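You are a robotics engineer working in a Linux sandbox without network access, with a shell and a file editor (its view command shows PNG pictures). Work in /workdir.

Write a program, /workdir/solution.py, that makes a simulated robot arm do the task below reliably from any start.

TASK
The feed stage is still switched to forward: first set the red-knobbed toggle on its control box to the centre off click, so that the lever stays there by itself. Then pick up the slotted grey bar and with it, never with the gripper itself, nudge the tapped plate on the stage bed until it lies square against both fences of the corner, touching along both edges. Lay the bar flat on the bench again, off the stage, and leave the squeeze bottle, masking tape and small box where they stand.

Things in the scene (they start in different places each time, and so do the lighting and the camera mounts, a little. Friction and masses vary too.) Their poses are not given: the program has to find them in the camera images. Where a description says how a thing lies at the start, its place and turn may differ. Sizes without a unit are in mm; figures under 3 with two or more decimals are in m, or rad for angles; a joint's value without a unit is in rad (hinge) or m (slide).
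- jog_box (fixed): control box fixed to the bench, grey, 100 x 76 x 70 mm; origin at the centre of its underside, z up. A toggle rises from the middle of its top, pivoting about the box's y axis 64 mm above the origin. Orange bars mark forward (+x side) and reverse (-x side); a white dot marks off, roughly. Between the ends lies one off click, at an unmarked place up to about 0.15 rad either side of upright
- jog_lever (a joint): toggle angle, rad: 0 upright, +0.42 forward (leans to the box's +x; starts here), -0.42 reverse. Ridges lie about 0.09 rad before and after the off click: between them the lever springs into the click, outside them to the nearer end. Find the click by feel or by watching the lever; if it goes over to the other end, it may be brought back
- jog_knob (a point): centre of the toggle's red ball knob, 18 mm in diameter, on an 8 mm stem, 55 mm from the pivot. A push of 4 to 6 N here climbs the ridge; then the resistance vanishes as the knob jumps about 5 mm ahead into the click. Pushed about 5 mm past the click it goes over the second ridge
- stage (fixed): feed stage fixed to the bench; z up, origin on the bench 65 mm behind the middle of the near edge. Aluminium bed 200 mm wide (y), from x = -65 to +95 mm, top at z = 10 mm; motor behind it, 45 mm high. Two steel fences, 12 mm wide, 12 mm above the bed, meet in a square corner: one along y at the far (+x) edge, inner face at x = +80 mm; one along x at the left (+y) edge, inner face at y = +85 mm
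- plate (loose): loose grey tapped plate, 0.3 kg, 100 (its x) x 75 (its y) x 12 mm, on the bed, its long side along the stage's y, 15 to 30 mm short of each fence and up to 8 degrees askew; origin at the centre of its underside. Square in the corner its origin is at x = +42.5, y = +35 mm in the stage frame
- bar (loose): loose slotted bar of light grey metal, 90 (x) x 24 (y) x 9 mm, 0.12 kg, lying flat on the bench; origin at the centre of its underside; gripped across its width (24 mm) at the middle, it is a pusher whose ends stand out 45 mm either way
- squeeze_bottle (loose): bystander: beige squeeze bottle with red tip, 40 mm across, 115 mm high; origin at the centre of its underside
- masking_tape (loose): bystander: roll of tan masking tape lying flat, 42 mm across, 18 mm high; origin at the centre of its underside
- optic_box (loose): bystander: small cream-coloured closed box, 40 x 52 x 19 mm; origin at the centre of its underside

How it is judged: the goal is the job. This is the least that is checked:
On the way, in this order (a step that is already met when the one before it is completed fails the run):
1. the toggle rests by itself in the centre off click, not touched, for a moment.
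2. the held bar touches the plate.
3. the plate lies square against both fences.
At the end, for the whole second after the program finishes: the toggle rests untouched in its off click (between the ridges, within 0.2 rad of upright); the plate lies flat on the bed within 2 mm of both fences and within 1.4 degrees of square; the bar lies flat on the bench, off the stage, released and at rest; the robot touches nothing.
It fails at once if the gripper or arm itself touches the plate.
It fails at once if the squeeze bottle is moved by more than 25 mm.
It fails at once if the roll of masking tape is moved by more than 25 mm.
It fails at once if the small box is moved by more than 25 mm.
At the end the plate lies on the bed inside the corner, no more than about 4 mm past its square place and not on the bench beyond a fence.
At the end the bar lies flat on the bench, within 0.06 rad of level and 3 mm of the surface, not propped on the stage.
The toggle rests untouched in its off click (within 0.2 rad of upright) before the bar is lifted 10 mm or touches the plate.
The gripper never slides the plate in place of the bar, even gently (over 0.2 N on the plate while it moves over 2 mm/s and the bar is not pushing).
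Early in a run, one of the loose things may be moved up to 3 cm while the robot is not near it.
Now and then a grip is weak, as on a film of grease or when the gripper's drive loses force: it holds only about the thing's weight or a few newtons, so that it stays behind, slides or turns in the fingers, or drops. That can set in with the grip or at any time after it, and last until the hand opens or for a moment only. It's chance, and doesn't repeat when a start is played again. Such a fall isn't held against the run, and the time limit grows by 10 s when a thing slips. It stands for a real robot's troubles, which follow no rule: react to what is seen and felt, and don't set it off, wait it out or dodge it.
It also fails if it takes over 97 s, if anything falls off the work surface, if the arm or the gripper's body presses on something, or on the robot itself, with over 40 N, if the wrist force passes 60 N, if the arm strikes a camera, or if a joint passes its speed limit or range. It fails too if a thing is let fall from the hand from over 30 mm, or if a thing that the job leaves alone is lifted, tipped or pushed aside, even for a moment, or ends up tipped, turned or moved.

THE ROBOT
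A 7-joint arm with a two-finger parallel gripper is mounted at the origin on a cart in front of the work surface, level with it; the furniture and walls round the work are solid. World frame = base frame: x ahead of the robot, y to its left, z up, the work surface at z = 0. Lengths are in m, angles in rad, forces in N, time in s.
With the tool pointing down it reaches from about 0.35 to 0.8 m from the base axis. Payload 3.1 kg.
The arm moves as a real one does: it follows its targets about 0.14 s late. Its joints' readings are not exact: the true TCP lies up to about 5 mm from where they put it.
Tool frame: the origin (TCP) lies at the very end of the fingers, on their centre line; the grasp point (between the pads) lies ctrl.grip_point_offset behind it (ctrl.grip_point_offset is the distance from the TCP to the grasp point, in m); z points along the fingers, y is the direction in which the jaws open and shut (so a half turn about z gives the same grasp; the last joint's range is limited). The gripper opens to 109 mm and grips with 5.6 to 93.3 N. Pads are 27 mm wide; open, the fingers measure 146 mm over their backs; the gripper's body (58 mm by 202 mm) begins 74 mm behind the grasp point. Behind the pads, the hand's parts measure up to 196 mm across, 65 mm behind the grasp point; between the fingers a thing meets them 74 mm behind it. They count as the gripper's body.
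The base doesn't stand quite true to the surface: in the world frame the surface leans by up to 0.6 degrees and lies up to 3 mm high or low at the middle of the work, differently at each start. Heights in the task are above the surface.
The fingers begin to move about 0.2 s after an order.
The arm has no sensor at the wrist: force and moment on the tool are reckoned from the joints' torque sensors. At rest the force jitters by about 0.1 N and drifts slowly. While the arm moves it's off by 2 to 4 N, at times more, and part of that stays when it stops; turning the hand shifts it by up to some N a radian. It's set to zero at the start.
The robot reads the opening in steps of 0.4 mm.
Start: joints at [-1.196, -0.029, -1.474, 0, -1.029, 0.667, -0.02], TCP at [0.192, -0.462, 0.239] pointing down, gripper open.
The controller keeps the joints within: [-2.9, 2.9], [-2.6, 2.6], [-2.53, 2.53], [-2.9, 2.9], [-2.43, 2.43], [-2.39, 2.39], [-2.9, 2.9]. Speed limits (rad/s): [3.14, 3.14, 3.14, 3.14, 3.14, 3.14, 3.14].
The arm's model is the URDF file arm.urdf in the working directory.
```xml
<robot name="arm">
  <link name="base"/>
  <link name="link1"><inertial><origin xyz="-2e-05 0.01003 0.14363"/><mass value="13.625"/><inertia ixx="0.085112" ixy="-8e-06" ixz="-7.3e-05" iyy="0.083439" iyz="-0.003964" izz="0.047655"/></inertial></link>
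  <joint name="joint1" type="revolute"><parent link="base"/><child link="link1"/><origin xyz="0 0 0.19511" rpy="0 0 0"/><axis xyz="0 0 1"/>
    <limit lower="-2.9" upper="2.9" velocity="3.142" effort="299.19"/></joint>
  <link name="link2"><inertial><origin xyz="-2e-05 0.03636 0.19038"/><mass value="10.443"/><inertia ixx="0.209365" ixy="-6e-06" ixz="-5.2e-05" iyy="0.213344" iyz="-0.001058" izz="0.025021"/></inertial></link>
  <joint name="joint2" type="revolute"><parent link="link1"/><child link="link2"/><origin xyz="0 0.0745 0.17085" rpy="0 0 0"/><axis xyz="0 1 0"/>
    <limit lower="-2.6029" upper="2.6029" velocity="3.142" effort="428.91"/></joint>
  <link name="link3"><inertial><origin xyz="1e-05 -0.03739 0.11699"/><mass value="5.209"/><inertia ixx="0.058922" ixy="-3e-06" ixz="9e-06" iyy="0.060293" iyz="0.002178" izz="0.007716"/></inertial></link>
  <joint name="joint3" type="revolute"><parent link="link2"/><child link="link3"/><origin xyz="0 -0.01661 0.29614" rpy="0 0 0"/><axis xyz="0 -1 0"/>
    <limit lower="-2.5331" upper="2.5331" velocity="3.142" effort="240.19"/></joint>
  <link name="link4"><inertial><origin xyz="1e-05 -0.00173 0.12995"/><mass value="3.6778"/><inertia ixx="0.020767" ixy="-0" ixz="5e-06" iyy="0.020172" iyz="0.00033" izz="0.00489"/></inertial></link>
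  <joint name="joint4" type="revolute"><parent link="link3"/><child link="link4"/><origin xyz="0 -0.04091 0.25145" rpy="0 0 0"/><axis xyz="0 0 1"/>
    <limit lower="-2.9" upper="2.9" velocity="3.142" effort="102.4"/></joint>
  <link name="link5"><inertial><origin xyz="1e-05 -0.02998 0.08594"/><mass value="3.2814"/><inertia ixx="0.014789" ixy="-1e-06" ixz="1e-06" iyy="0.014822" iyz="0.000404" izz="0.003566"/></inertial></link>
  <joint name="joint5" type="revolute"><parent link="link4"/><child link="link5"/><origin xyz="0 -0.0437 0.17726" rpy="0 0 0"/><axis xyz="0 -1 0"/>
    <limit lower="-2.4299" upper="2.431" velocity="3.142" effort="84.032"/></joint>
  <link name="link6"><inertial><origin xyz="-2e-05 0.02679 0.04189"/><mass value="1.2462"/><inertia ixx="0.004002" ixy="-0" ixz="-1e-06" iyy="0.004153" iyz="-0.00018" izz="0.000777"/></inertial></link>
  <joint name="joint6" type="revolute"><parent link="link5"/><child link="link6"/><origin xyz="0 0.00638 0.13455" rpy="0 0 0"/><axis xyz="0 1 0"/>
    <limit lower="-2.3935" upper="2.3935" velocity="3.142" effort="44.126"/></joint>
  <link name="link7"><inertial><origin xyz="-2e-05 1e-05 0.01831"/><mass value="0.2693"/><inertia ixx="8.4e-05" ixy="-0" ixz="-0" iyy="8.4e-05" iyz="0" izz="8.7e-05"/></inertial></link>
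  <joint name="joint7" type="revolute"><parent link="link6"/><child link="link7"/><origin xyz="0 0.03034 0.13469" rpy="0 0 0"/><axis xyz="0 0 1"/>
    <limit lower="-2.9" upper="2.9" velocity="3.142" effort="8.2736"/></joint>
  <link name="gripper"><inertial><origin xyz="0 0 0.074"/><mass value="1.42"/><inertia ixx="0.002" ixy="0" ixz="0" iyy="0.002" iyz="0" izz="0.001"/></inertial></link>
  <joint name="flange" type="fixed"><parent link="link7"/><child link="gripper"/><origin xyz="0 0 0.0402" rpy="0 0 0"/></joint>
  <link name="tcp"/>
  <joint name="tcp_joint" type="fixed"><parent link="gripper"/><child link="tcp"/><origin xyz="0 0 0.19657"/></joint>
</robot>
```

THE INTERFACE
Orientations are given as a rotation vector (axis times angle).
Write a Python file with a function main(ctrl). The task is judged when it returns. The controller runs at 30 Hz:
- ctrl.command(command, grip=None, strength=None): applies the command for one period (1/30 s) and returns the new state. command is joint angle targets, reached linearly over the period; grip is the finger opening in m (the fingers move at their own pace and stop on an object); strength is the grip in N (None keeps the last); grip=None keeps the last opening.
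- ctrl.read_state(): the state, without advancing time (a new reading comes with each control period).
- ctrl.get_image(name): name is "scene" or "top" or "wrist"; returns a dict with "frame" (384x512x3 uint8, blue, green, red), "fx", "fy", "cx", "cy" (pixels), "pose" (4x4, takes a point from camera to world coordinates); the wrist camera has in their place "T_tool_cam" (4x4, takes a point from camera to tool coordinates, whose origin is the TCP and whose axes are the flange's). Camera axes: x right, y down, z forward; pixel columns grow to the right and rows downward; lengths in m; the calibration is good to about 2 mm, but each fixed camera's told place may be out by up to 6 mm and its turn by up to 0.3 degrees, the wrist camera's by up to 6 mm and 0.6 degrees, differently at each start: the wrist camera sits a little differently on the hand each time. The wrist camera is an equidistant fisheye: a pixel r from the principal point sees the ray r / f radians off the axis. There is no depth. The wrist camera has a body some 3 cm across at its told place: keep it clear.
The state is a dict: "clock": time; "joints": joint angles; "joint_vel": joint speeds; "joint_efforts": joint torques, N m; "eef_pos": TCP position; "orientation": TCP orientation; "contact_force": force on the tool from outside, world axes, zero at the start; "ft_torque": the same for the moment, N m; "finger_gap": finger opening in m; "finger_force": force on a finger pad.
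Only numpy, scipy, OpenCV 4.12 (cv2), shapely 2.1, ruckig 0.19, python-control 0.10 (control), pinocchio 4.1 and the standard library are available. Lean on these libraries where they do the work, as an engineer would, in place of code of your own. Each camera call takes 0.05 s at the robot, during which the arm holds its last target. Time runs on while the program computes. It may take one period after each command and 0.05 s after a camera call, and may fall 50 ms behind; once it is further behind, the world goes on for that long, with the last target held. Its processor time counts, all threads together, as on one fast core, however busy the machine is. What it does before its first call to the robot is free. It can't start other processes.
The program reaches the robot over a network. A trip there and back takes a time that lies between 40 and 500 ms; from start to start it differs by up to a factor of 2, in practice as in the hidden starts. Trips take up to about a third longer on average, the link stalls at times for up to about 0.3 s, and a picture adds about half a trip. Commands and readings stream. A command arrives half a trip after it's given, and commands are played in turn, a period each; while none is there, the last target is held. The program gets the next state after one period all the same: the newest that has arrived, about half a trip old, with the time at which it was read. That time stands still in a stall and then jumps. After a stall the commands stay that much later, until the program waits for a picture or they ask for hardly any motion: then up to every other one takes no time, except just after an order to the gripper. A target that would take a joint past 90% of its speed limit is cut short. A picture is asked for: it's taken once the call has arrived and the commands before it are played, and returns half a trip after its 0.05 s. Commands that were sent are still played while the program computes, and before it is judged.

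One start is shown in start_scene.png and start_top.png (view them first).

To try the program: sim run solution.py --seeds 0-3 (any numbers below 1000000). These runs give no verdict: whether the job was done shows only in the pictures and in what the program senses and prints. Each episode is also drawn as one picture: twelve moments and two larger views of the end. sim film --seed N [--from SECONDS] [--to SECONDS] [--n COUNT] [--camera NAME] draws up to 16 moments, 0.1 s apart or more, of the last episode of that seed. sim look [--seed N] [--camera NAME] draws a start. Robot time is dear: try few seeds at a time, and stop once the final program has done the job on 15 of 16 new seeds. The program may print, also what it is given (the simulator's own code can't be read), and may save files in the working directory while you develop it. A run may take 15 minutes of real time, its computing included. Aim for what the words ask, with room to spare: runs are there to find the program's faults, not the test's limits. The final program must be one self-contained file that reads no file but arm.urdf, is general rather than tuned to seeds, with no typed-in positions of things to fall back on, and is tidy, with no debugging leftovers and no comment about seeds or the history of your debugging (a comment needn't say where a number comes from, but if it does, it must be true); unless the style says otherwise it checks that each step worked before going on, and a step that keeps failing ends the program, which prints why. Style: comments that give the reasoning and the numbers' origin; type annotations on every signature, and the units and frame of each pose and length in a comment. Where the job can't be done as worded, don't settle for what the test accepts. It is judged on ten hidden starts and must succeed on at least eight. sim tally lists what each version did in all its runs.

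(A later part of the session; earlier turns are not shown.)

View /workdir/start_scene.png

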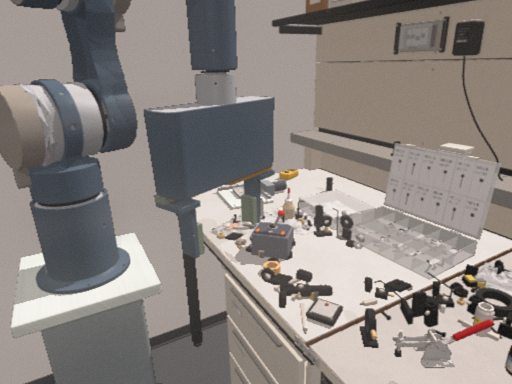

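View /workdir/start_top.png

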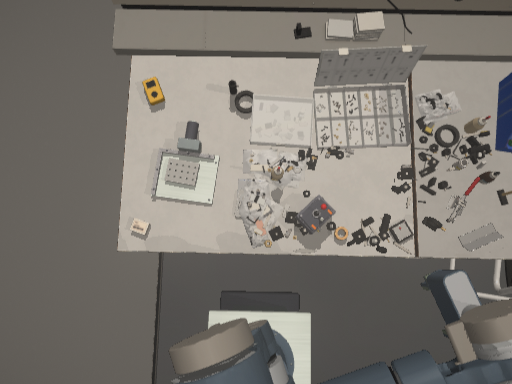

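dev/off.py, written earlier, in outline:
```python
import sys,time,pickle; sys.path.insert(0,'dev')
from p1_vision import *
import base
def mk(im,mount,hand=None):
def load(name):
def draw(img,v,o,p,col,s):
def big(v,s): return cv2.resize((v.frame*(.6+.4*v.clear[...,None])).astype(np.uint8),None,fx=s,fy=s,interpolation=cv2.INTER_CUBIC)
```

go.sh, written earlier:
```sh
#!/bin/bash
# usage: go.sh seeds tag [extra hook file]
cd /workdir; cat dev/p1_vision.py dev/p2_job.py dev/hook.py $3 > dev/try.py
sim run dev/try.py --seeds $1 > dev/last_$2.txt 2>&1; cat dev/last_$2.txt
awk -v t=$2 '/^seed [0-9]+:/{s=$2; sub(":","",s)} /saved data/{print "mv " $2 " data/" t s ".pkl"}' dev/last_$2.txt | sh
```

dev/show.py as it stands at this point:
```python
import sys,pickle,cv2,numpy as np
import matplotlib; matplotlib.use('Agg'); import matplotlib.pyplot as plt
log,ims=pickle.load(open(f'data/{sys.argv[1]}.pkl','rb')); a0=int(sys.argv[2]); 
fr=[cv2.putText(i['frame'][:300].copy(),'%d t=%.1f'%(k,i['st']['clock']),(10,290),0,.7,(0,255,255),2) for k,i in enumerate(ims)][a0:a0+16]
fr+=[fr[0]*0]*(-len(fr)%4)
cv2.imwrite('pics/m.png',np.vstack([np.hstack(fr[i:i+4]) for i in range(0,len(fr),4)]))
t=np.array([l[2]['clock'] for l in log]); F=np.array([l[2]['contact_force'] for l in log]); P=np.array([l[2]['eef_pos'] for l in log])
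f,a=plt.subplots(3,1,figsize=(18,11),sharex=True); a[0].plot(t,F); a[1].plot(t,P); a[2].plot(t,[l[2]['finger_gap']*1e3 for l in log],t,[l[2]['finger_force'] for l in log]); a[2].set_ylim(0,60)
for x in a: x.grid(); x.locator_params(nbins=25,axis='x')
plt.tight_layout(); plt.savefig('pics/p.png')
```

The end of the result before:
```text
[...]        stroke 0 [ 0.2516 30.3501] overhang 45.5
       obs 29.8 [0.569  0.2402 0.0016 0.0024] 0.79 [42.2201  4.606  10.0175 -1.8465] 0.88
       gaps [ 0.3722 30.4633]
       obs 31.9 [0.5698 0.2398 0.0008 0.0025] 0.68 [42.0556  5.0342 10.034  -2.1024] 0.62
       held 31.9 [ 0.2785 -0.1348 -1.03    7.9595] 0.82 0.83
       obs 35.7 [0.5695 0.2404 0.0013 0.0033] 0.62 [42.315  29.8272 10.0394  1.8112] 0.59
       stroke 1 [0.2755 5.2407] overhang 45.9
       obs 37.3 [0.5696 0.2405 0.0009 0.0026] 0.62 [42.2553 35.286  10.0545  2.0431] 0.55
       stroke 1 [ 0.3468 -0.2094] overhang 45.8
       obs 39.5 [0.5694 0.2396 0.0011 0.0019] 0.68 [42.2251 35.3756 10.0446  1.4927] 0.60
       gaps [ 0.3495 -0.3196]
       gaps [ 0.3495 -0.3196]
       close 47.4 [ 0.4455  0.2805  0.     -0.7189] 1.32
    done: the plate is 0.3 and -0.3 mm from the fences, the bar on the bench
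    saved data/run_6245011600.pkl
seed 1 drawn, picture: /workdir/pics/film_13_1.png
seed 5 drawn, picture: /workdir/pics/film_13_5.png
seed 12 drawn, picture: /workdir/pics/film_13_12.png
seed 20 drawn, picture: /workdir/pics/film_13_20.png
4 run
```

```bash
cd /workdir; for s in $(seq 30 77); do p=$(sim look --seed $s --camera top | awk '{print $2}'); cp $p looks/top_$s.png; done; python -c "
import cv2,numpy as np
ims=[cv2.putText(cv2.resize(cv2.imread(f'looks/top_{i}.png')[115:262,115:315],None,fx=1.65,fy=1.65,interpolation=cv2.INTER_CUBIC),str(i),(5,20),0,.7,(0,0,255),2) for i in range(30,78)]
cv2.imwrite('pics/m.png',np.vstack([np.hstack(ims[i:i+6]) for i in range(0,48,6)]))"
```

View /workdir/pics/m.png

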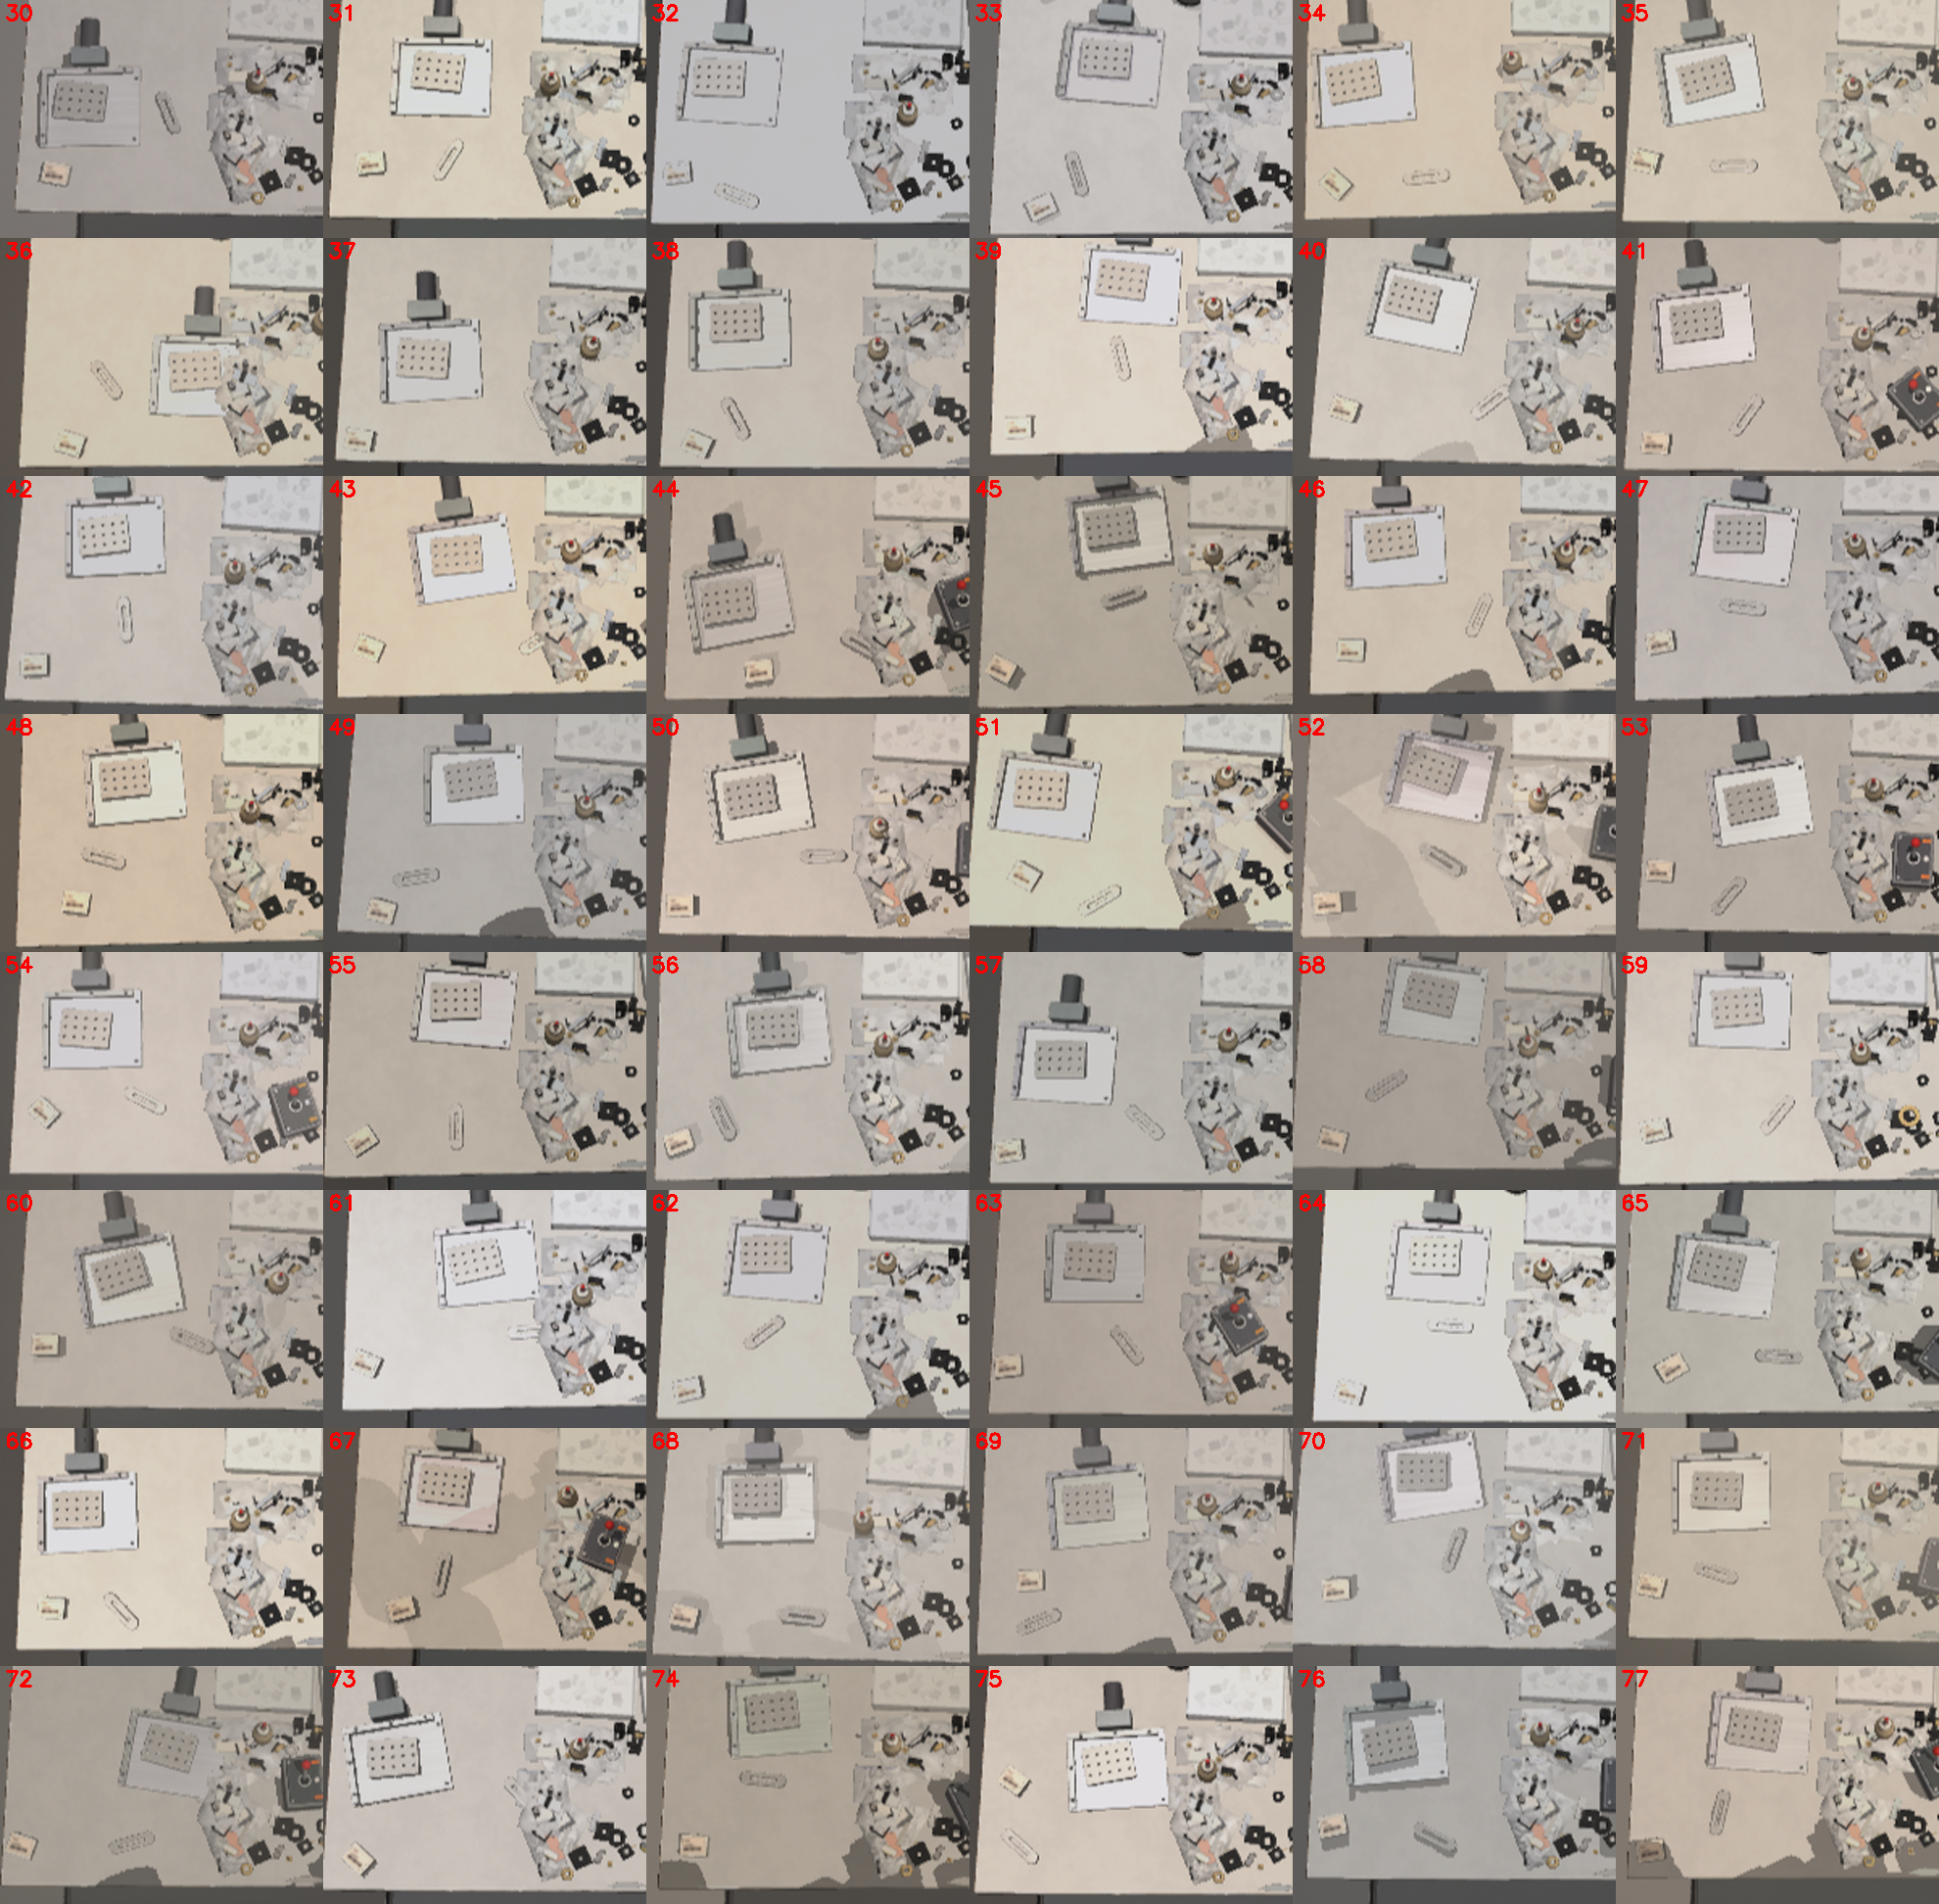

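```bash
cd /workdir; dev/go.sh 36,37,43,56,61,73 d | grep -v -e "obs" -e held -e "  gaps"
```

```text
seed 36: ran (49.55 s, 1.6 s of it while the program computed)
  peaks (forces smoothed over 0.04 s; joint_speed as a share of its limit): {'wrist_N': 10.33, 'joint_speed': 0.62}
  printed:
    toggle off at +0.14 rad
       cand 11.7 [0.5042 0.2643 0.0054 0.6267] 1.39
       close 14.3 [0.5041 0.2674 0.0058 0.6123] 1.18
       touch 18.0 -1.9855507953608267
       stroke 0 [ 2.3451 23.862 ] overhang 43.0
       stroke 0 [-0.0431 23.9384] overhang 43.0
       stroke 1 [0.2864 1.7656] overhang 43.1
       stroke 1 [0.4745 0.2791] overhang 43.0
       close 48.0 [0.5051 0.2671 0.005  0.605 ] 1.21
    done: the plate is 0.4 and 0.3 mm from the fences, the bar on the bench
    saved data/run_6388536477.pkl
seed 37: ran (91.9 s, 7.82 s of it while the program computed)
  peaks (forces smoothed over 0.04 s; joint_speed as a share of its limit): {'wrist_N': 12.93, 'joint_speed': 0.62}
  printed:
    toggle off at -0.08 rad
       cand 11.9 [ 0.4133  0.0442 -0.002   0.5497] 0.71
       cand 14.2 [ 0.4159  0.0435 -0.0021  0.4759] 0.89
       close 16.4 [ 0.414   0.0477 -0.0023  0.468 ] 0.56
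       cand 19.1 [ 0.2882  0.202  -0.0025 -0.0097] 0.86
       close 21.2 [ 0.3181  0.1564 -0.0035  1.562 ] 0.67
       touch 25.3 1.4511340214028545
    the bar is not in the hand: it will be gripped afresh
       close 30.8 [ 0.3401  0.124  -0.0017 -1.5741] 0.43
       cand 30.8 [ 0.4626  0.2174  0.0083 -1.4921] 0.63
       cand 34.5 [ 0.2881  0.2019 -0.0025 -0.0075] 0.88
       close 36.4 [ 0.3183  0.1528 -0.0033  1.5603] 0.63
       touch 40.4 1.4679855416255094
    the bar is not in the hand: it will be gripped afresh
       close 43.8 [ 0.3402  0.1198 -0.0018 -1.5747] 0.42
       cand 43.8 [ 0.2859  0.2892 -0.0014 -0.0069] 0.66
       cand 47.4 [ 0.2887  0.2021 -0.0027 -0.0045] 0.89
       close 49.3 [ 0.3187  0.1589 -0.0038 -1.5769] 0.64
       touch 53.3 1.4252533682759905
    the bar is not in the hand: it will be gripped afresh
       close 56.7 [ 0.3164  0.1559 -0.0016 -1.5776] 0.41
       cand 56.7 [ 0.2848  0.294  -0.0018 -0.0052] 0.62
       cand 60.2 [ 0.4163  0.0436 -0.0021  0.4772] 0.86
       close 62.4 [ 0.4136  0.0477 -0.0021  0.4711] 0.53
       cand 65.3 [ 0.287   0.2021 -0.0025 -0.0041] 0.84
       close 67.4 [ 0.3181  0.158  -0.0012  1.5587] 0.66
       touch 71.4 1.4238450103242306
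    the bar is not in the hand: it will be gripped afresh
       close 74.8 [ 0.3164  0.1599 -0.0018  1.5633] 0.43
       cand 74.8 [ 0.4627  0.2174  0.0083 -1.491 ] 0.63
       cand 78.3 [ 0.4165  0.0435 -0.0025  0.4741] 0.88
       close 80.5 [ 0.4137  0.0477 -0.0022  0.4697] 0.55
       cand 83.3 [ 0.2888  0.202  -0.0025 -0.0042] 0.87
       close 85.3 [ 0.3183  0.1546 -0.0037  1.5566] 0.59
       cand 88.0 [ 0.3312 -0.1434 -0.0016 -1.5781] 0.73
       close 90.4 [ 0.3376 -0.1202 -0.0021  1.4432] 0.53
    stopped: the bar is nowhere to be seen
    saved data/run_6415476196.pkl
seed 43: ran (48.48 s, 3.89 s of it while the program computed)
  peaks (forces smoothed over 0.04 s; joint_speed as a share of its limit): {'wrist_N': 5.71, 'joint_speed': 0.73}
  printed:
    toggle off at -0.03 rad
       cand 11.1 [ 0.7292  0.0191  0.0046 -0.0801] 0.78
       cand 13.6 [ 0.7292  0.0191  0.0046 -0.0801] 0.78
       close 16.4 [ 0.7352  0.0278  0.0043 -0.0643] 0.49
       cand 19.6 [ 0.4342  0.0783  0.0044 -1.0493] 1.07
       close 22.5 [ 0.4341  0.0801  0.0044 -1.055 ] 0.57
       cand 25.9 [ 0.4571 -0.228   0.0046 -0.8628] 0.76
       close 28.9 [ 0.4702 -0.185   0.0047 -0.9557] 0.57
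       cand 31.8 [ 0.332  -0.1421  0.0043 -1.5779] 0.63
       close 35.6 [ 0.3349 -0.1443  0.0042 -1.4304] 0.55
       cand 39.0 [0.5751 0.1102 0.0142 0.1263] 0.61
       close 41.9 [0.5785 0.0605 0.0119 1.4723] 0.38
       cand 45.2 [ 0.4157 -0.3982  0.0033 -0.2362] 0.75
       close 47.0 [ 0.4163 -0.3927  0.003  -0.3359] 0.76
    stopped: there is no room for the hand at the bar
    saved data/run_6388073421.pkl
seed 56: ran (46.35 s, 1.48 s of it while the program computed)
  peaks (forces smoothed over 0.04 s; joint_speed as a share of its limit): {'wrist_N': 9.24, 'joint_speed': 0.55}
  printed:
    toggle off at -0.09 rad
       cand 12.4 [0.4359 0.3415 0.0004 0.4447] 1.15
       close 14.7 [0.4342 0.3418 0.0001 0.4507] 1.18
       touch 18.0 0.44019380777331707
       stroke 0 [-0.0191 26.0924] overhang 46.0
       stroke 1 [0.5731 0.5577] overhang 46.2
       close 44.9 [ 0.4335  0.3407 -0.      0.4515] 1.17
    done: the plate is 0.1 and 0.6 mm from the fences, the bar on the bench
    saved data/run_6384417484.pkl
seed 61: ran (53.31 s, 1.68 s of it while the program computed)
  peaks (forces smoothed over 0.04 s; joint_speed as a share of its limit): {'wrist_N': 10.94, 'joint_speed': 0.56}
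  printed:
    toggle off at +0.05 rad
       cand 11.3 [ 0.4559  0.0934 -0.0026  1.6205] 1.06
       close 13.6 [ 0.4585  0.0935 -0.0033 -1.5033] 0.75
       touch 16.7 1.3685892291089332
       stroke 0 [ 4.3325 17.6404] overhang 46.4
       stroke 0 [ 0.2678 17.311 ] overhang 46.3
       stroke 1 [1.1279 0.029 ] overhang 46.5
       stroke 0 [0.2569 0.0259] overhang 46.3
       close 51.8 [ 0.4575  0.0926 -0.0009 -1.508 ] 0.67
    done: the plate is 0.4 and 0.1 mm from the fences, the bar on the bench
    saved data/run_6423520130.pkl
seed 73: ran (22.76 s, 1.19 s of it while the program computed)
  peaks (forces smoothed over 0.04 s; joint_speed as a share of its limit): {'wrist_N': 6.89, 'joint_speed': 0.48}
  printed:
    toggle off at +0.09 rad
       cand 12.0 [ 0.3655  0.2944  0.0018 -1.4954] 0.57
       cand 14.2 [ 0.2909  0.223   0.0013 -0.013 ] 0.81
       close 16.3 [0.2615 0.2057 0.0021 0.0182] 0.78
    stopped: the fingers find no surface under the bar
    saved data/run_6403848343.pkl
seed 36 drawn, picture: /workdir/pics/film_19_36.png
seed 37 drawn, picture: /workdir/pics/film_19_37.png
seed 43 drawn, picture: /workdir/pics/film_19_43.png
seed 56 drawn, picture: /workdir/pics/film_19_56.png
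seed 61 drawn, picture: /workdir/pics/film_19_61.png
seed 73 drawn, picture: /workdir/pics/film_19_73.png
6 run
```

```bash
cd /workdir; python - <<'E'
import pickle,cv2,numpy as np
rows=[]
for n,idx in (('d37',(4,5,6,8)),('d43',(4,5,7,8)),('d73',(4,5,6,6)),('d61',(4,5,6,-1))):
    log,ims=pickle.load(open(f'data/{n}.pkl','rb'))
    rows.append(np.hstack([cv2.putText(ims[i]['frame'][:300].copy(),f'{n} {i}',(10,290),0,.7,(0,255,255),2) for i in idx]))
cv2.imwrite('pics/m.png',np.vstack(rows))
E
```

View /workdir/pics/m.png

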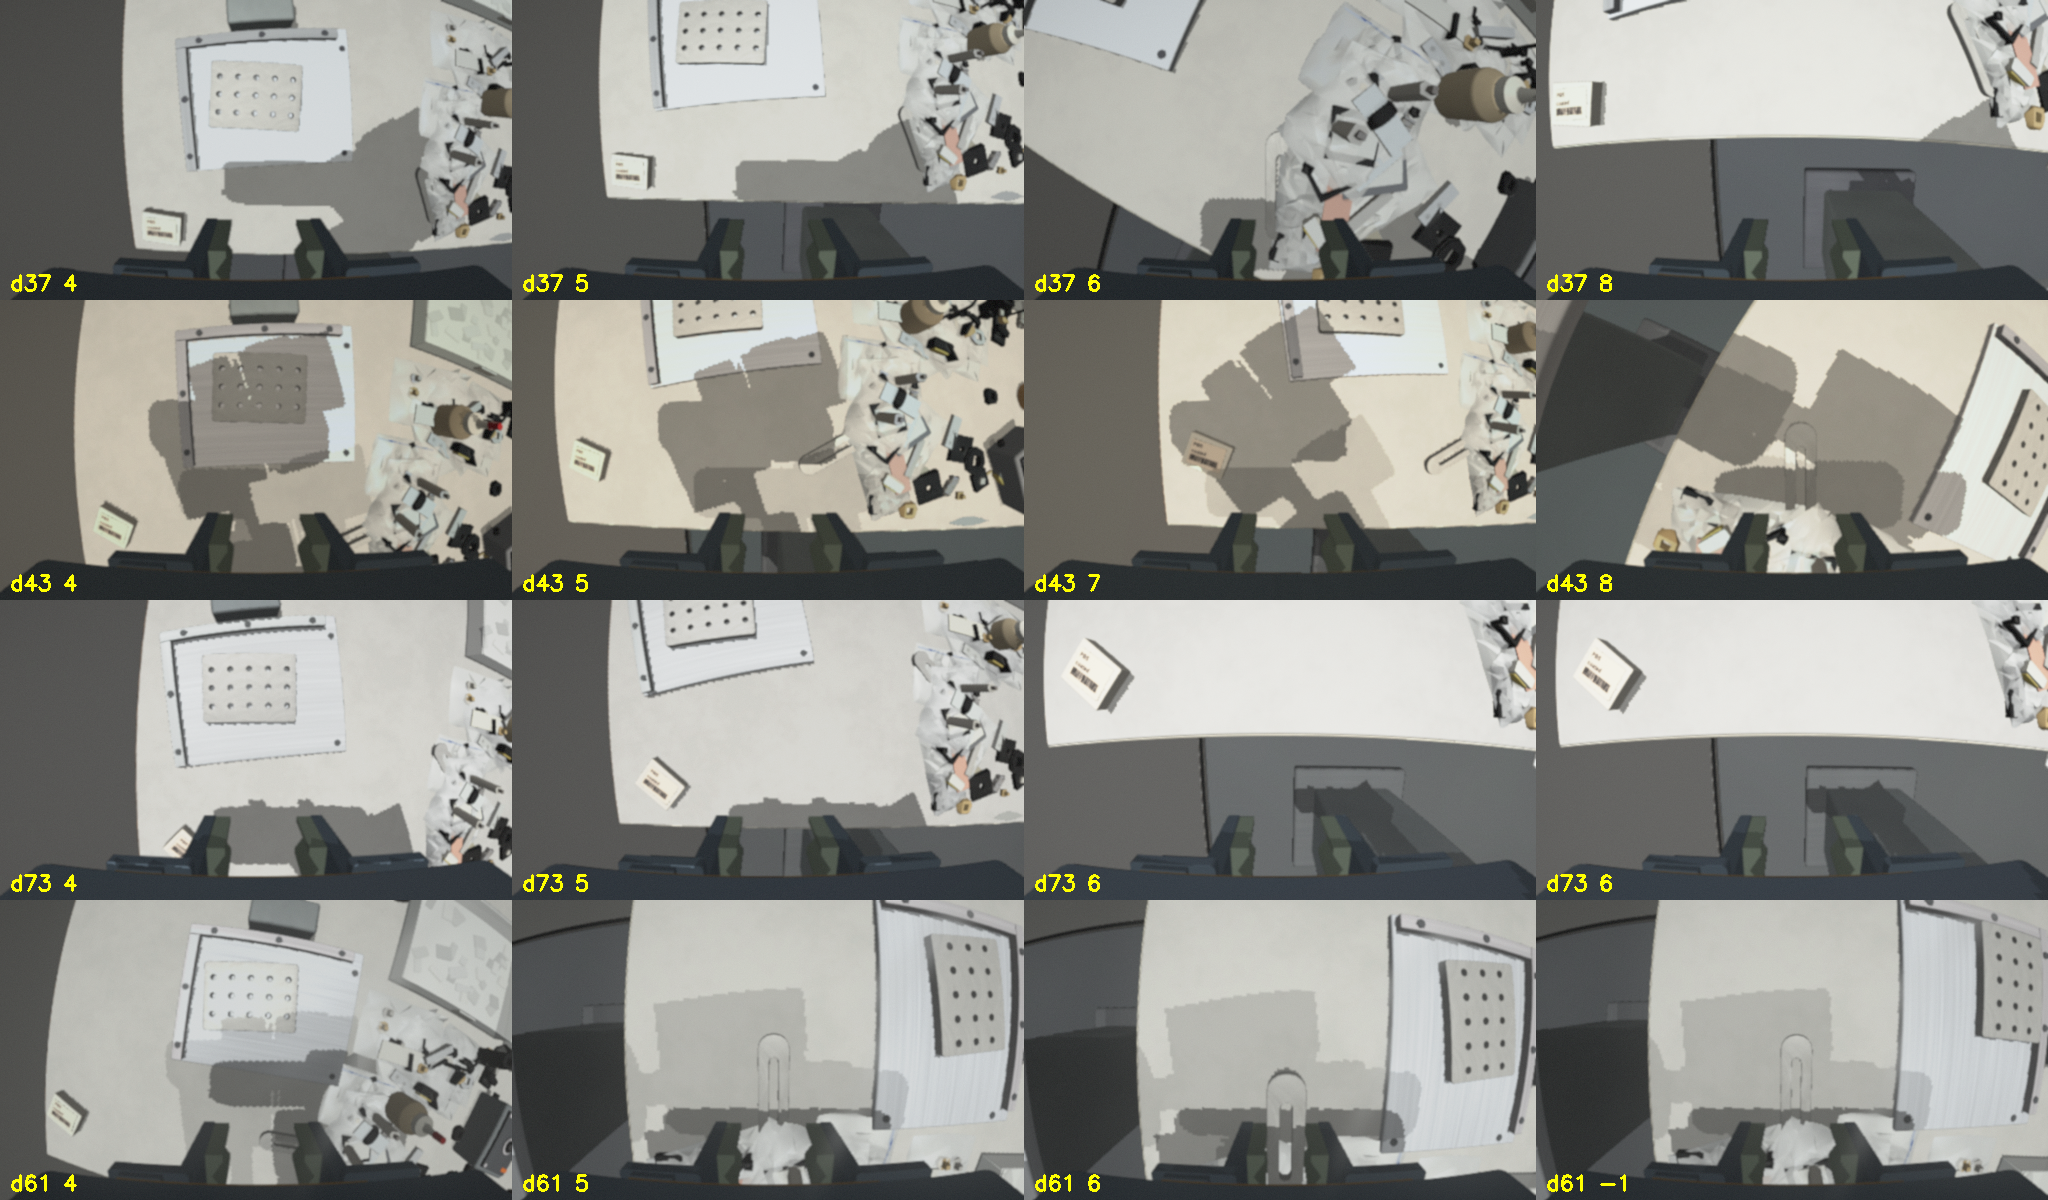

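```bash
cd /workdir; cat > dev/mkset.py <<'E'
from off import *
TRUE={'b0':(.4255,.2497,.0045,1.3344),'b3':(.4789,.1949,.001,-.089),'c1':(.5312,.0815,.001,1.40),'c5':(.3651,.3266,.002,.574),'c12':(.4615,.0964,.0024,1.2057),'c20':(.4466,.28,0,-.719),
'd36':(.5041,.266,.005,.61),'d37':(.4145,.0465,-.002,.47),'d43':(.4341,.0795,.0044,-1.05),'d56':(.4342,.3418,0,.45),'d61':(.4575,.0935,-.003,-1.5),'d73':(0,0,.002,0),'a24':(.472,.113,.004,-.52),'a25':(.519,.0842,0,-.88),'a1':(.53,.0816,0,1.41),'a12':(.4614,.0976,.0026,1.2)}
STAGE_PARTS_=STAGE_PARTS
out=[]
for name,tp in TRUE.items():
    top,V,w,log=load(name); pl=search(top,HOLES,np.array([.57,0,.01,0]),.45,.6,.002)[0][0]
    i0=5 if name[0]=='a' else 3
    st,_=locate(V[i0],STAGE,shifted(pl,-.02,-.0125,-.01),.04,.25,.006); pl,_=locate(V[i0],PLATE,np.r_[pl[:2],st[2]+.01,pl[3]],.05,.17,1e-4)
    n=0
    for i in range(i0,len(V)):
        if w[i]['st']['finger_gap']<.03: 
            if name!='d37': break
            continue
        if name=='d37' and i>12: break
        v=V[i]
        for part in [footprint(shifted(st,x,y),*h) for x,y,*h in STAGE_PARTS]+[footprint(pl,*PLATE_HALF)]:
            rim=np.array(part.buffer(.003).segmentize(.01).exterior.coords); cv2.fillPoly(v.clear,[np.rint(v.project(np.c_[rim,np.full(len(rim),st[2]+.022)])).astype(np.int32)],0)
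        H=base.fk(w[i]['st']['joints'])@FLIP
        out.append((name,i,v,H,st,np.array(tp)))
pickle.dump(out,open('data/set.pk','wb')); print(len(out))
E
python dev/mkset.py
cat > dev/tb.py <<'E'
from off import *
S=pickle.load(open('data/set.pk','rb'))
def feats(view,pose):
    o=BAR.seen_from(to_local(pose,view.eye)); cell=np.linalg.norm(view.eye-pose[:3])/view.focal[0]
    xs=np.arange(-.06,.06,cell); ys=np.arange(-.03,.03,cell)
    px=view.project(to_world(pose,np.dstack([*np.meshgrid(xs,ys),np.full((len(ys),len(xs)),.009)])))
    _,Z,_=edge_fields(view,px)
    flat=to_local(pose,view.onto(to_world(pose,o.points),pose[2]+.009)); at=[(flat[:,1]+.03)/cell,(flat[:,0]+.06)/cell]
    e=-(ndimage.map_coordinates(Z,at,order=1,mode='nearest')*(o.tangents[:,0]-1j*o.tangents[:,1])**2).real
    vis=ndimage.map_coordinates(sample(view.clear,px),at,order=1,mode='nearest').mean()
    x,y=o.points[:,:2].T*1e3; slot=(np.abs(y)<4.5)&(np.abs(x)<29); curved=np.abs(o.tangents[:,1])>.35
    g=lambda m:e[m].mean()
    return np.array([g(~slot&~curved&(y>0)),g(~slot&~curved&(y<0)),g(slot&~curved),g(~slot&curved&(x>0)),g(~slot&curved&(x<0)),g(slot&curved&(x>0)),g(slot&curved&(x<0)),vis])
rows=[]
for name,i,v,H,st,tp in S:
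    c=H[:3,3]+.03*H[:3,0]; h=v.eye[2]-st[2]
    C=search(v,BAR_TOP,np.r_[c[:2],st[2],0],.7*h,np.pi/2,1.2*h/297,BAR_SURROUND,count=24)
    for k,(g,sc) in enumerate(C):
        if not .33<np.hypot(*g[:2])<.82: continue
        p,su=locate(v,BAR,g,.008,.1,.001); d=np.linalg.norm(p[:2]-tp[:2])
        rows.append((name,i,k,'T' if d<.007 and abs(wrap(p[3]-tp[3],np.pi))<.15 else 'n' if d<.06 else 'F',p,sc,su,feats(v,p)))
    if tp[0]:
        p,su=locate(v,BAR,tp,.003,.05,.001); f=feats(v,p)
        if f[-1]>.5: rows.append((name,i,-1,'G',p,0,su,f))
pickle.dump(rows,open('data/rows.pk','wb'))
np.set_printoptions(precision=2)
for r in rows:
    if r[3] in 'TG': print(r[0],r[1],r[2],r[3],'%.2f %.2f'%r[5:7],r[7])
print()
for r in sorted([r for r in rows if r[3]=='F'],key=lambda r:-(r[7][:3].mean()+max(r[7][3],r[7][4])))[:30]: print(r[0],r[1],r[2],r[3],r[4],'%.2f %.2f'%r[5:7],r[7])
E
python dev/tb.py
```

```text
56
b0 3 0 T 0.49 0.80 [ 0.56  0.75  0.67  0.    0.53 -0.    0.36  0.77]
b0 3 -1 G 0.00 0.79 [ 0.57  0.75  0.68  0.    0.56 -0.    0.31  0.77]
b0 4 0 T 0.47 0.70 [0.4  0.59 0.34 0.69 0.7  0.15 0.58 1.  ]
b0 4 -1 G 0.00 0.70 [0.4  0.59 0.34 0.69 0.71 0.15 0.58 1.  ]
b3 3 0 T 0.56 0.63 [0.73 0.52 0.59 0.61 0.72 0.51 0.53 1.  ]
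b3 3 -1 G 0.00 0.62 [0.74 0.51 0.59 0.62 0.72 0.5  0.53 1.  ]
b3 4 0 T 0.52 0.62 [0.72 0.71 0.55 0.71 0.74 0.2  0.69 1.  ]
b3 4 -1 G 0.00 0.62 [0.72 0.71 0.55 0.71 0.74 0.2  0.69 1.  ]
c1 3 2 T 0.26 0.59 [0.48 0.59 0.59 0.67 0.05 0.03 0.16 1.  ]
c1 3 -1 G 0.00 0.60 [0.47 0.6  0.58 0.69 0.05 0.03 0.16 1.  ]
c1 4 19 T 0.14 0.31 [ 0.27  0.18  0.25  0.55  0.05 -0.01  0.07  1.  ]
c1 4 -1 G 0.00 0.37 [ 0.29  0.11  0.21  0.57  0.12  0.   -0.13  1.  ]
c1 5 0 T 0.32 0.46 [ 0.51  0.59  0.62  0.73  0.14 -0.01  0.13  1.  ]
c1 5 -1 G 0.00 0.48 [ 0.53  0.59  0.63  0.73  0.13 -0.    0.07  1.  ]
c5 4 0 T 0.62 0.79 [0.48 0.97 0.92 0.41 0.81 0.41 0.36 1.  ]
c5 4 -1 G 0.00 0.78 [0.47 0.98 0.92 0.41 0.81 0.4  0.37 1.  ]
c5 5 0 T 0.43 0.66 [0.48 0.46 0.48 0.75 0.7  0.08 0.61 1.  ]
c5 5 -1 G 0.00 0.65 [0.49 0.36 0.53 0.73 0.75 0.15 0.66 1.  ]
c12 3 0 T 0.43 0.78 [ 0.72  0.66  0.72  0.71 -0.1   0.06  0.39  1.  ]
c12 3 -1 G 0.00 0.78 [ 0.72  0.66  0.72  0.71 -0.1   0.06  0.39  1.  ]
c12 4 0 T 0.27 0.58 [ 0.72  0.25  0.42  0.65  0.08 -0.05  0.06  1.  ]
c12 4 -1 G 0.00 0.51 [0.6  0.28 0.45 0.6  0.11 0.11 0.11 1.  ]
c20 3 0 T 0.65 0.73 [0.96 0.53 0.92 0.54 0.48 0.86 0.52 1.  ]
c20 3 -1 G 0.00 0.72 [0.97 0.53 0.92 0.55 0.49 0.85 0.5  1.  ]
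c20 4 0 T 0.65 0.70 [0.84 0.51 0.93 0.55 0.45 0.92 0.58 1.  ]
c20 4 -1 G 0.00 0.69 [0.84 0.52 0.94 0.55 0.45 0.92 0.59 1.  ]
d36 3 0 T 0.60 0.78 [0.54 0.81 0.62 0.47 0.68 0.48 0.31 1.  ]
d36 3 -1 G 0.00 0.79 [0.54 0.82 0.62 0.47 0.69 0.48 0.31 1.  ]
d36 4 0 T 0.48 0.69 [0.52 0.53 0.34 0.75 0.78 0.56 0.67 1.  ]
d36 4 -1 G 0.00 0.70 [0.52 0.53 0.34 0.75 0.78 0.57 0.67 1.  ]
d37 3 1 T 0.27 0.58 [ 0.91  0.2   0.5   0.11  0.01  0.24 -0.02  1.  ]
d37 3 -1 G 0.00 0.46 [ 0.79  0.38  0.64  0.4   0.09 -0.01 -0.08  1.  ]
d37 4 1 T 0.28 0.61 [ 0.91  0.07  0.52  0.41  0.06 -0.06 -0.09  1.  ]
d37 4 -1 G 0.00 0.61 [ 0.91  0.07  0.52  0.41  0.04 -0.06 -0.09  1.  ]
d37 5 17 T 0.08 0.47 [ 0.52 -0.03  0.46  0.2   0.2   0.5  -0.27  1.  ]
d37 5 -1 G 0.00 0.47 [ 0.53 -0.03  0.46  0.2   0.2   0.5  -0.27  1.  ]
d37 6 11 T 0.17 0.58 [ 0.85  0.19  0.3   0.26  0.19  0.24 -0.2   1.  ]
d37 6 -1 G 0.00 0.58 [ 0.86  0.19  0.3   0.26  0.18  0.23 -0.19  1.  ]
d37 7 0 T 0.34 0.66 [ 0.99 -0.1   0.48  0.42  0.43  0.09 -0.19  1.  ]
d37 7 -1 G 0.00 0.65 [ 0.99 -0.1   0.48  0.42  0.43  0.1  -0.18  1.  ]
d37 10 1 T 0.26 0.58 [ 0.9   0.1   0.53  0.4   0.12 -0.06 -0.11  1.  ]
d37 10 -1 G 0.00 0.59 [ 0.9   0.1   0.52  0.39  0.07 -0.07 -0.1   1.  ]
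d37 11 0 T 0.34 0.66 [ 0.99 -0.08  0.49  0.4   0.43  0.1  -0.19  1.  ]
d37 11 -1 G 0.00 0.66 [ 0.99 -0.08  0.49  0.4   0.44  0.12 -0.18  1.  ]
d43 3 -1 G 0.00 0.48 [ 0.36  0.04  0.36  0.01  0.   -0.05  0.    0.61]
d43 4 3 T 0.19 0.57 [ 0.57  0.56  0.4  -0.05  0.46 -0.11  0.38  1.  ]
d43 4 -1 G 0.00 0.51 [ 0.57  0.57  0.4  -0.04  0.5  -0.11  0.36  1.  ]
d43 6 0 T 0.41 0.65 [ 0.72  0.39  0.64  0.02  0.66 -0.17  0.43  1.  ]
d43 6 -1 G 0.00 0.65 [ 0.73  0.39  0.64  0.02  0.66 -0.17  0.43  1.  ]
d43 7 17 T 0.12 0.49 [ 0.31  0.4   0.33  0.17  0.63 -0.15  0.19  1.  ]
d43 7 -1 G 0.00 0.47 [ 0.31  0.4   0.33  0.17  0.61 -0.15  0.19  1.  ]
d43 8 -1 G 0.00 0.46 [ 0.31  0.23  0.1   0.    0.69 -0.12  0.32  1.  ]
d43 14 -1 G 0.00 0.67 [ 0.11  0.45  0.35 -0.21  0.    0.18 -0.01  0.78]
d56 3 0 T 0.35 0.79 [0.29 0.66 0.54 0.65 0.   0.42 0.   0.73]
d56 3 -1 G 0.00 0.80 [0.29 0.66 0.54 0.66 0.   0.42 0.   0.73]
d56 4 0 T 0.50 0.68 [0.82 0.37 0.55 0.61 0.67 0.73 0.41 1.  ]
d56 4 -1 G 0.00 0.66 [0.82 0.36 0.56 0.59 0.66 0.74 0.43 1.  ]
d61 3 2 T 0.21 0.82 [0.25 0.33 0.29 0.6  0.   0.26 0.   0.48]
d61 4 3 T 0.20 0.59 [ 0.26  0.39  0.47 -0.08  0.69 -0.18  0.22  1.  ]
d61 4 -1 G 0.00 0.55 [ 0.3   0.29  0.41 -0.07  0.78 -0.07  0.31  1.  ]
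a24 5 0 T 0.66 0.82 [0.97 0.76 0.85 0.52 0.57 0.44 0.37 1.  ]
a24 5 -1 G 0.00 0.83 [0.97 0.76 0.84 0.53 0.58 0.44 0.37 1.  ]
a24 6 -1 G 0.00 0.92 [ 0.87  0.45  0.93  0.71 -0.    0.45  0.17  0.83]
a24 7 0 T 0.55 0.80 [0.95 0.55 0.71 0.3  0.64 0.47 0.11 1.  ]
a24 7 -1 G 0.00 0.80 [0.95 0.55 0.71 0.3  0.62 0.47 0.11 1.  ]
a25 5 0 T 0.38 0.69 [0.81 0.55 0.51 0.27 0.75 0.25 0.56 1.  ]
a25 5 -1 G 0.00 0.69 [0.81 0.55 0.51 0.27 0.75 0.25 0.56 1.  ]
a25 7 3 T 0.24 0.72 [0.32 0.68 0.8  0.35 0.68 0.61 0.87 1.  ]
a25 7 -1 G 0.00 0.72 [0.32 0.68 0.8  0.35 0.67 0.61 0.87 1.  ]
a1 5 2 T 0.21 0.64 [0.39 0.5  0.53 0.71 0.06 0.08 0.13 1.  ]
a1 5 -1 G 0.00 0.63 [0.39 0.51 0.53 0.72 0.06 0.08 0.13 1.  ]
a1 7 4 T 0.21 0.42 [ 0.43  0.23  0.4   0.67  0.13  0.15 -0.01  1.  ]
a1 7 -1 G 0.00 0.35 [ 0.49  0.25  0.49  0.64  0.11  0.43 -0.01  1.  ]
a12 7 0 T 0.33 0.48 [ 0.76  0.16  0.57  0.65  0.07 -0.04  0.46  1.  ]
a12 7 -1 G 0.00 0.49 [ 0.8   0.16  0.58  0.68  0.04 -0.03  0.45  1.  ]

d43 9 21 F [ 0.67 -0.12  0.    0.31] 0.11 0.49 [ 0.6   0.71  0.14  0.86 -0.01  0.02  0.21  1.  ]
d43 15 1 F [ 0.42 -0.39  0.   -0.34] 0.26 0.50 [ 0.81  0.8   0.24  0.72  0.31 -0.09  0.14  1.  ]
d43 14 1 F [ 0.41 -0.4   0.   -0.23] 0.27 0.48 [0.68 0.7  0.31 0.75 0.35 0.04 0.05 1.  ]
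d43 8 1 F [ 0.46 -0.23  0.   -0.98] 0.34 0.45 [ 0.89 -0.02  0.68  0.36  0.67 -0.26 -0.05  1.  ]
d43 9 1 F [ 0.39 -0.24  0.   -0.99] 0.31 0.45 [ 0.13  0.91  0.63  0.63  0.48 -0.23  0.25  1.  ]
d43 15 0 F [ 0.42 -0.56  0.    0.93] 0.46 0.46 [ 0.56  0.53  0.51  0.64  0.11 -0.2  -0.37  1.  ]
d43 9 11 F [ 0.53 -0.11  0.    1.42] 0.15 0.29 [ 0.15  0.71 -0.12  0.12  0.91 -0.   -0.17  1.  ]
d43 8 4 F [ 0.38 -0.23  0.    0.96] 0.23 0.38 [ 0.83  0.5   0.48 -0.06  0.53  0.05 -0.16  1.  ]
d43 14 11 F [ 0.38 -0.22  0.   -0.99] 0.18 0.44 [ 0.05  0.88  0.67  0.42  0.59 -0.14  0.01  1.  ]
d43 9 13 F [ 0.47 -0.19  0.   -0.95] 0.13 0.46 [ 0.78  0.04  0.55  0.65  0.23 -0.27  0.23  1.  ]
d43 14 19 F [ 0.52 -0.18  0.    1.36] 0.14 0.32 [ 0.42  0.27 -0.02  0.88  0.31 -0.07  0.    1.  ]
d43 8 14 F [ 0.41 -0.22  0.    0.61] 0.15 0.45 [ 0.95  0.05  0.74  0.52 -0.23  0.1  -0.24  1.  ]
d43 12 12 F [ 0.53 -0.12  0.    1.47] 0.15 0.38 [ 0.34  0.3  -0.12  0.    0.92  0.   -0.08  0.61]
d43 9 2 F [ 0.4  -0.19  0.    0.61] 0.25 0.61 [0.95 0.2  0.6  0.04 0.5  0.14 0.22 1.  ]
c5 4 17 F [ 0.53 -0.12  0.    1.44] 0.14 0.22 [ 0.12  0.48 -0.13  0.03  0.91 -0.01  0.09  1.  ]
a12 5 0 F [ 0.73  0.03  0.   -0.07] 0.31 0.36 [ 0.63  0.87  0.03  0.08  0.55 -0.06 -0.    1.  ]
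d36 3 16 F [ 0.43 -0.12  0.    0.65] 0.11 0.45 [ 0.46  0.24  0.03  0.81  0.72  0.17 -0.11  1.  ]
d36 3 20 F [ 0.53 -0.12  0.    1.37] 0.09 0.20 [ 0.09  0.41 -0.11  0.09  0.92  0.01  0.01  1.  ]
d43 3 3 F [ 0.5   0.24  0.   -1.41] 0.22 0.28 [ 0.82  0.    0.02  0.75  0.04 -0.01 -0.    1.  ]
b0 3 1 F [0.5  0.23 0.   1.33] 0.34 0.26 [ 0.65  0.68  0.05  0.57  0.03 -0.01  0.06  1.  ]
d43 8 17 F [ 0.51 -0.12  0.   -1.17] 0.14 0.25 [ 0.18  0.25 -0.19  0.93  0.48 -0.08 -0.    1.  ]
c5 4 15 F [ 0.37 -0.14  0.    1.3 ] 0.16 0.56 [ 0.94 -0.11  0.39  0.19  0.6   0.29  0.01  1.  ]
d43 14 16 F [ 0.5  -0.49  0.    0.03] 0.15 0.23 [ 0.24  0.92  0.85  0.34 -0.22 -0.2  -0.19  1.  ]
d43 15 5 F [ 0.39 -0.23  0.   -0.93] 0.17 0.41 [ 0.01  0.78  0.49  0.57 -0.35  0.09 -0.22  1.  ]
c1 4 13 F [ 0.43  0.11 -0.   -1.58] 0.16 0.21 [ 0.8   0.    0.01  0.73  0.09 -0.05 -0.01  1.  ]
d43 11 22 F [ 0.5  -0.13  0.   -0.76] 0.08 0.29 [ 0.21  0.2  -0.11  0.89  0.38 -0.29  0.    1.  ]
d43 9 18 F [ 0.54 -0.18  0.   -1.05] 0.12 0.22 [ 0.14  0.41 -0.13  0.2   0.85 -0.   -0.24  1.  ]
d43 9 17 F [ 0.44 -0.37  0.   -1.1 ] 0.12 0.43 [ 0.37  0.41 -0.07  0.    0.75  0.09  0.03  0.79]
d43 15 10 F [ 0.47 -0.63  0.   -0.77] 0.15 0.37 [ 0.18  0.47  0.48 -0.12  0.61  0.09 -0.11  1.  ]
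d43 9 4 F [ 0.28 -0.18  0.    0.01] 0.20 0.38 [ 0.79  0.62  0.35  0.4   0.05 -0.05 -0.03  1.  ]
```

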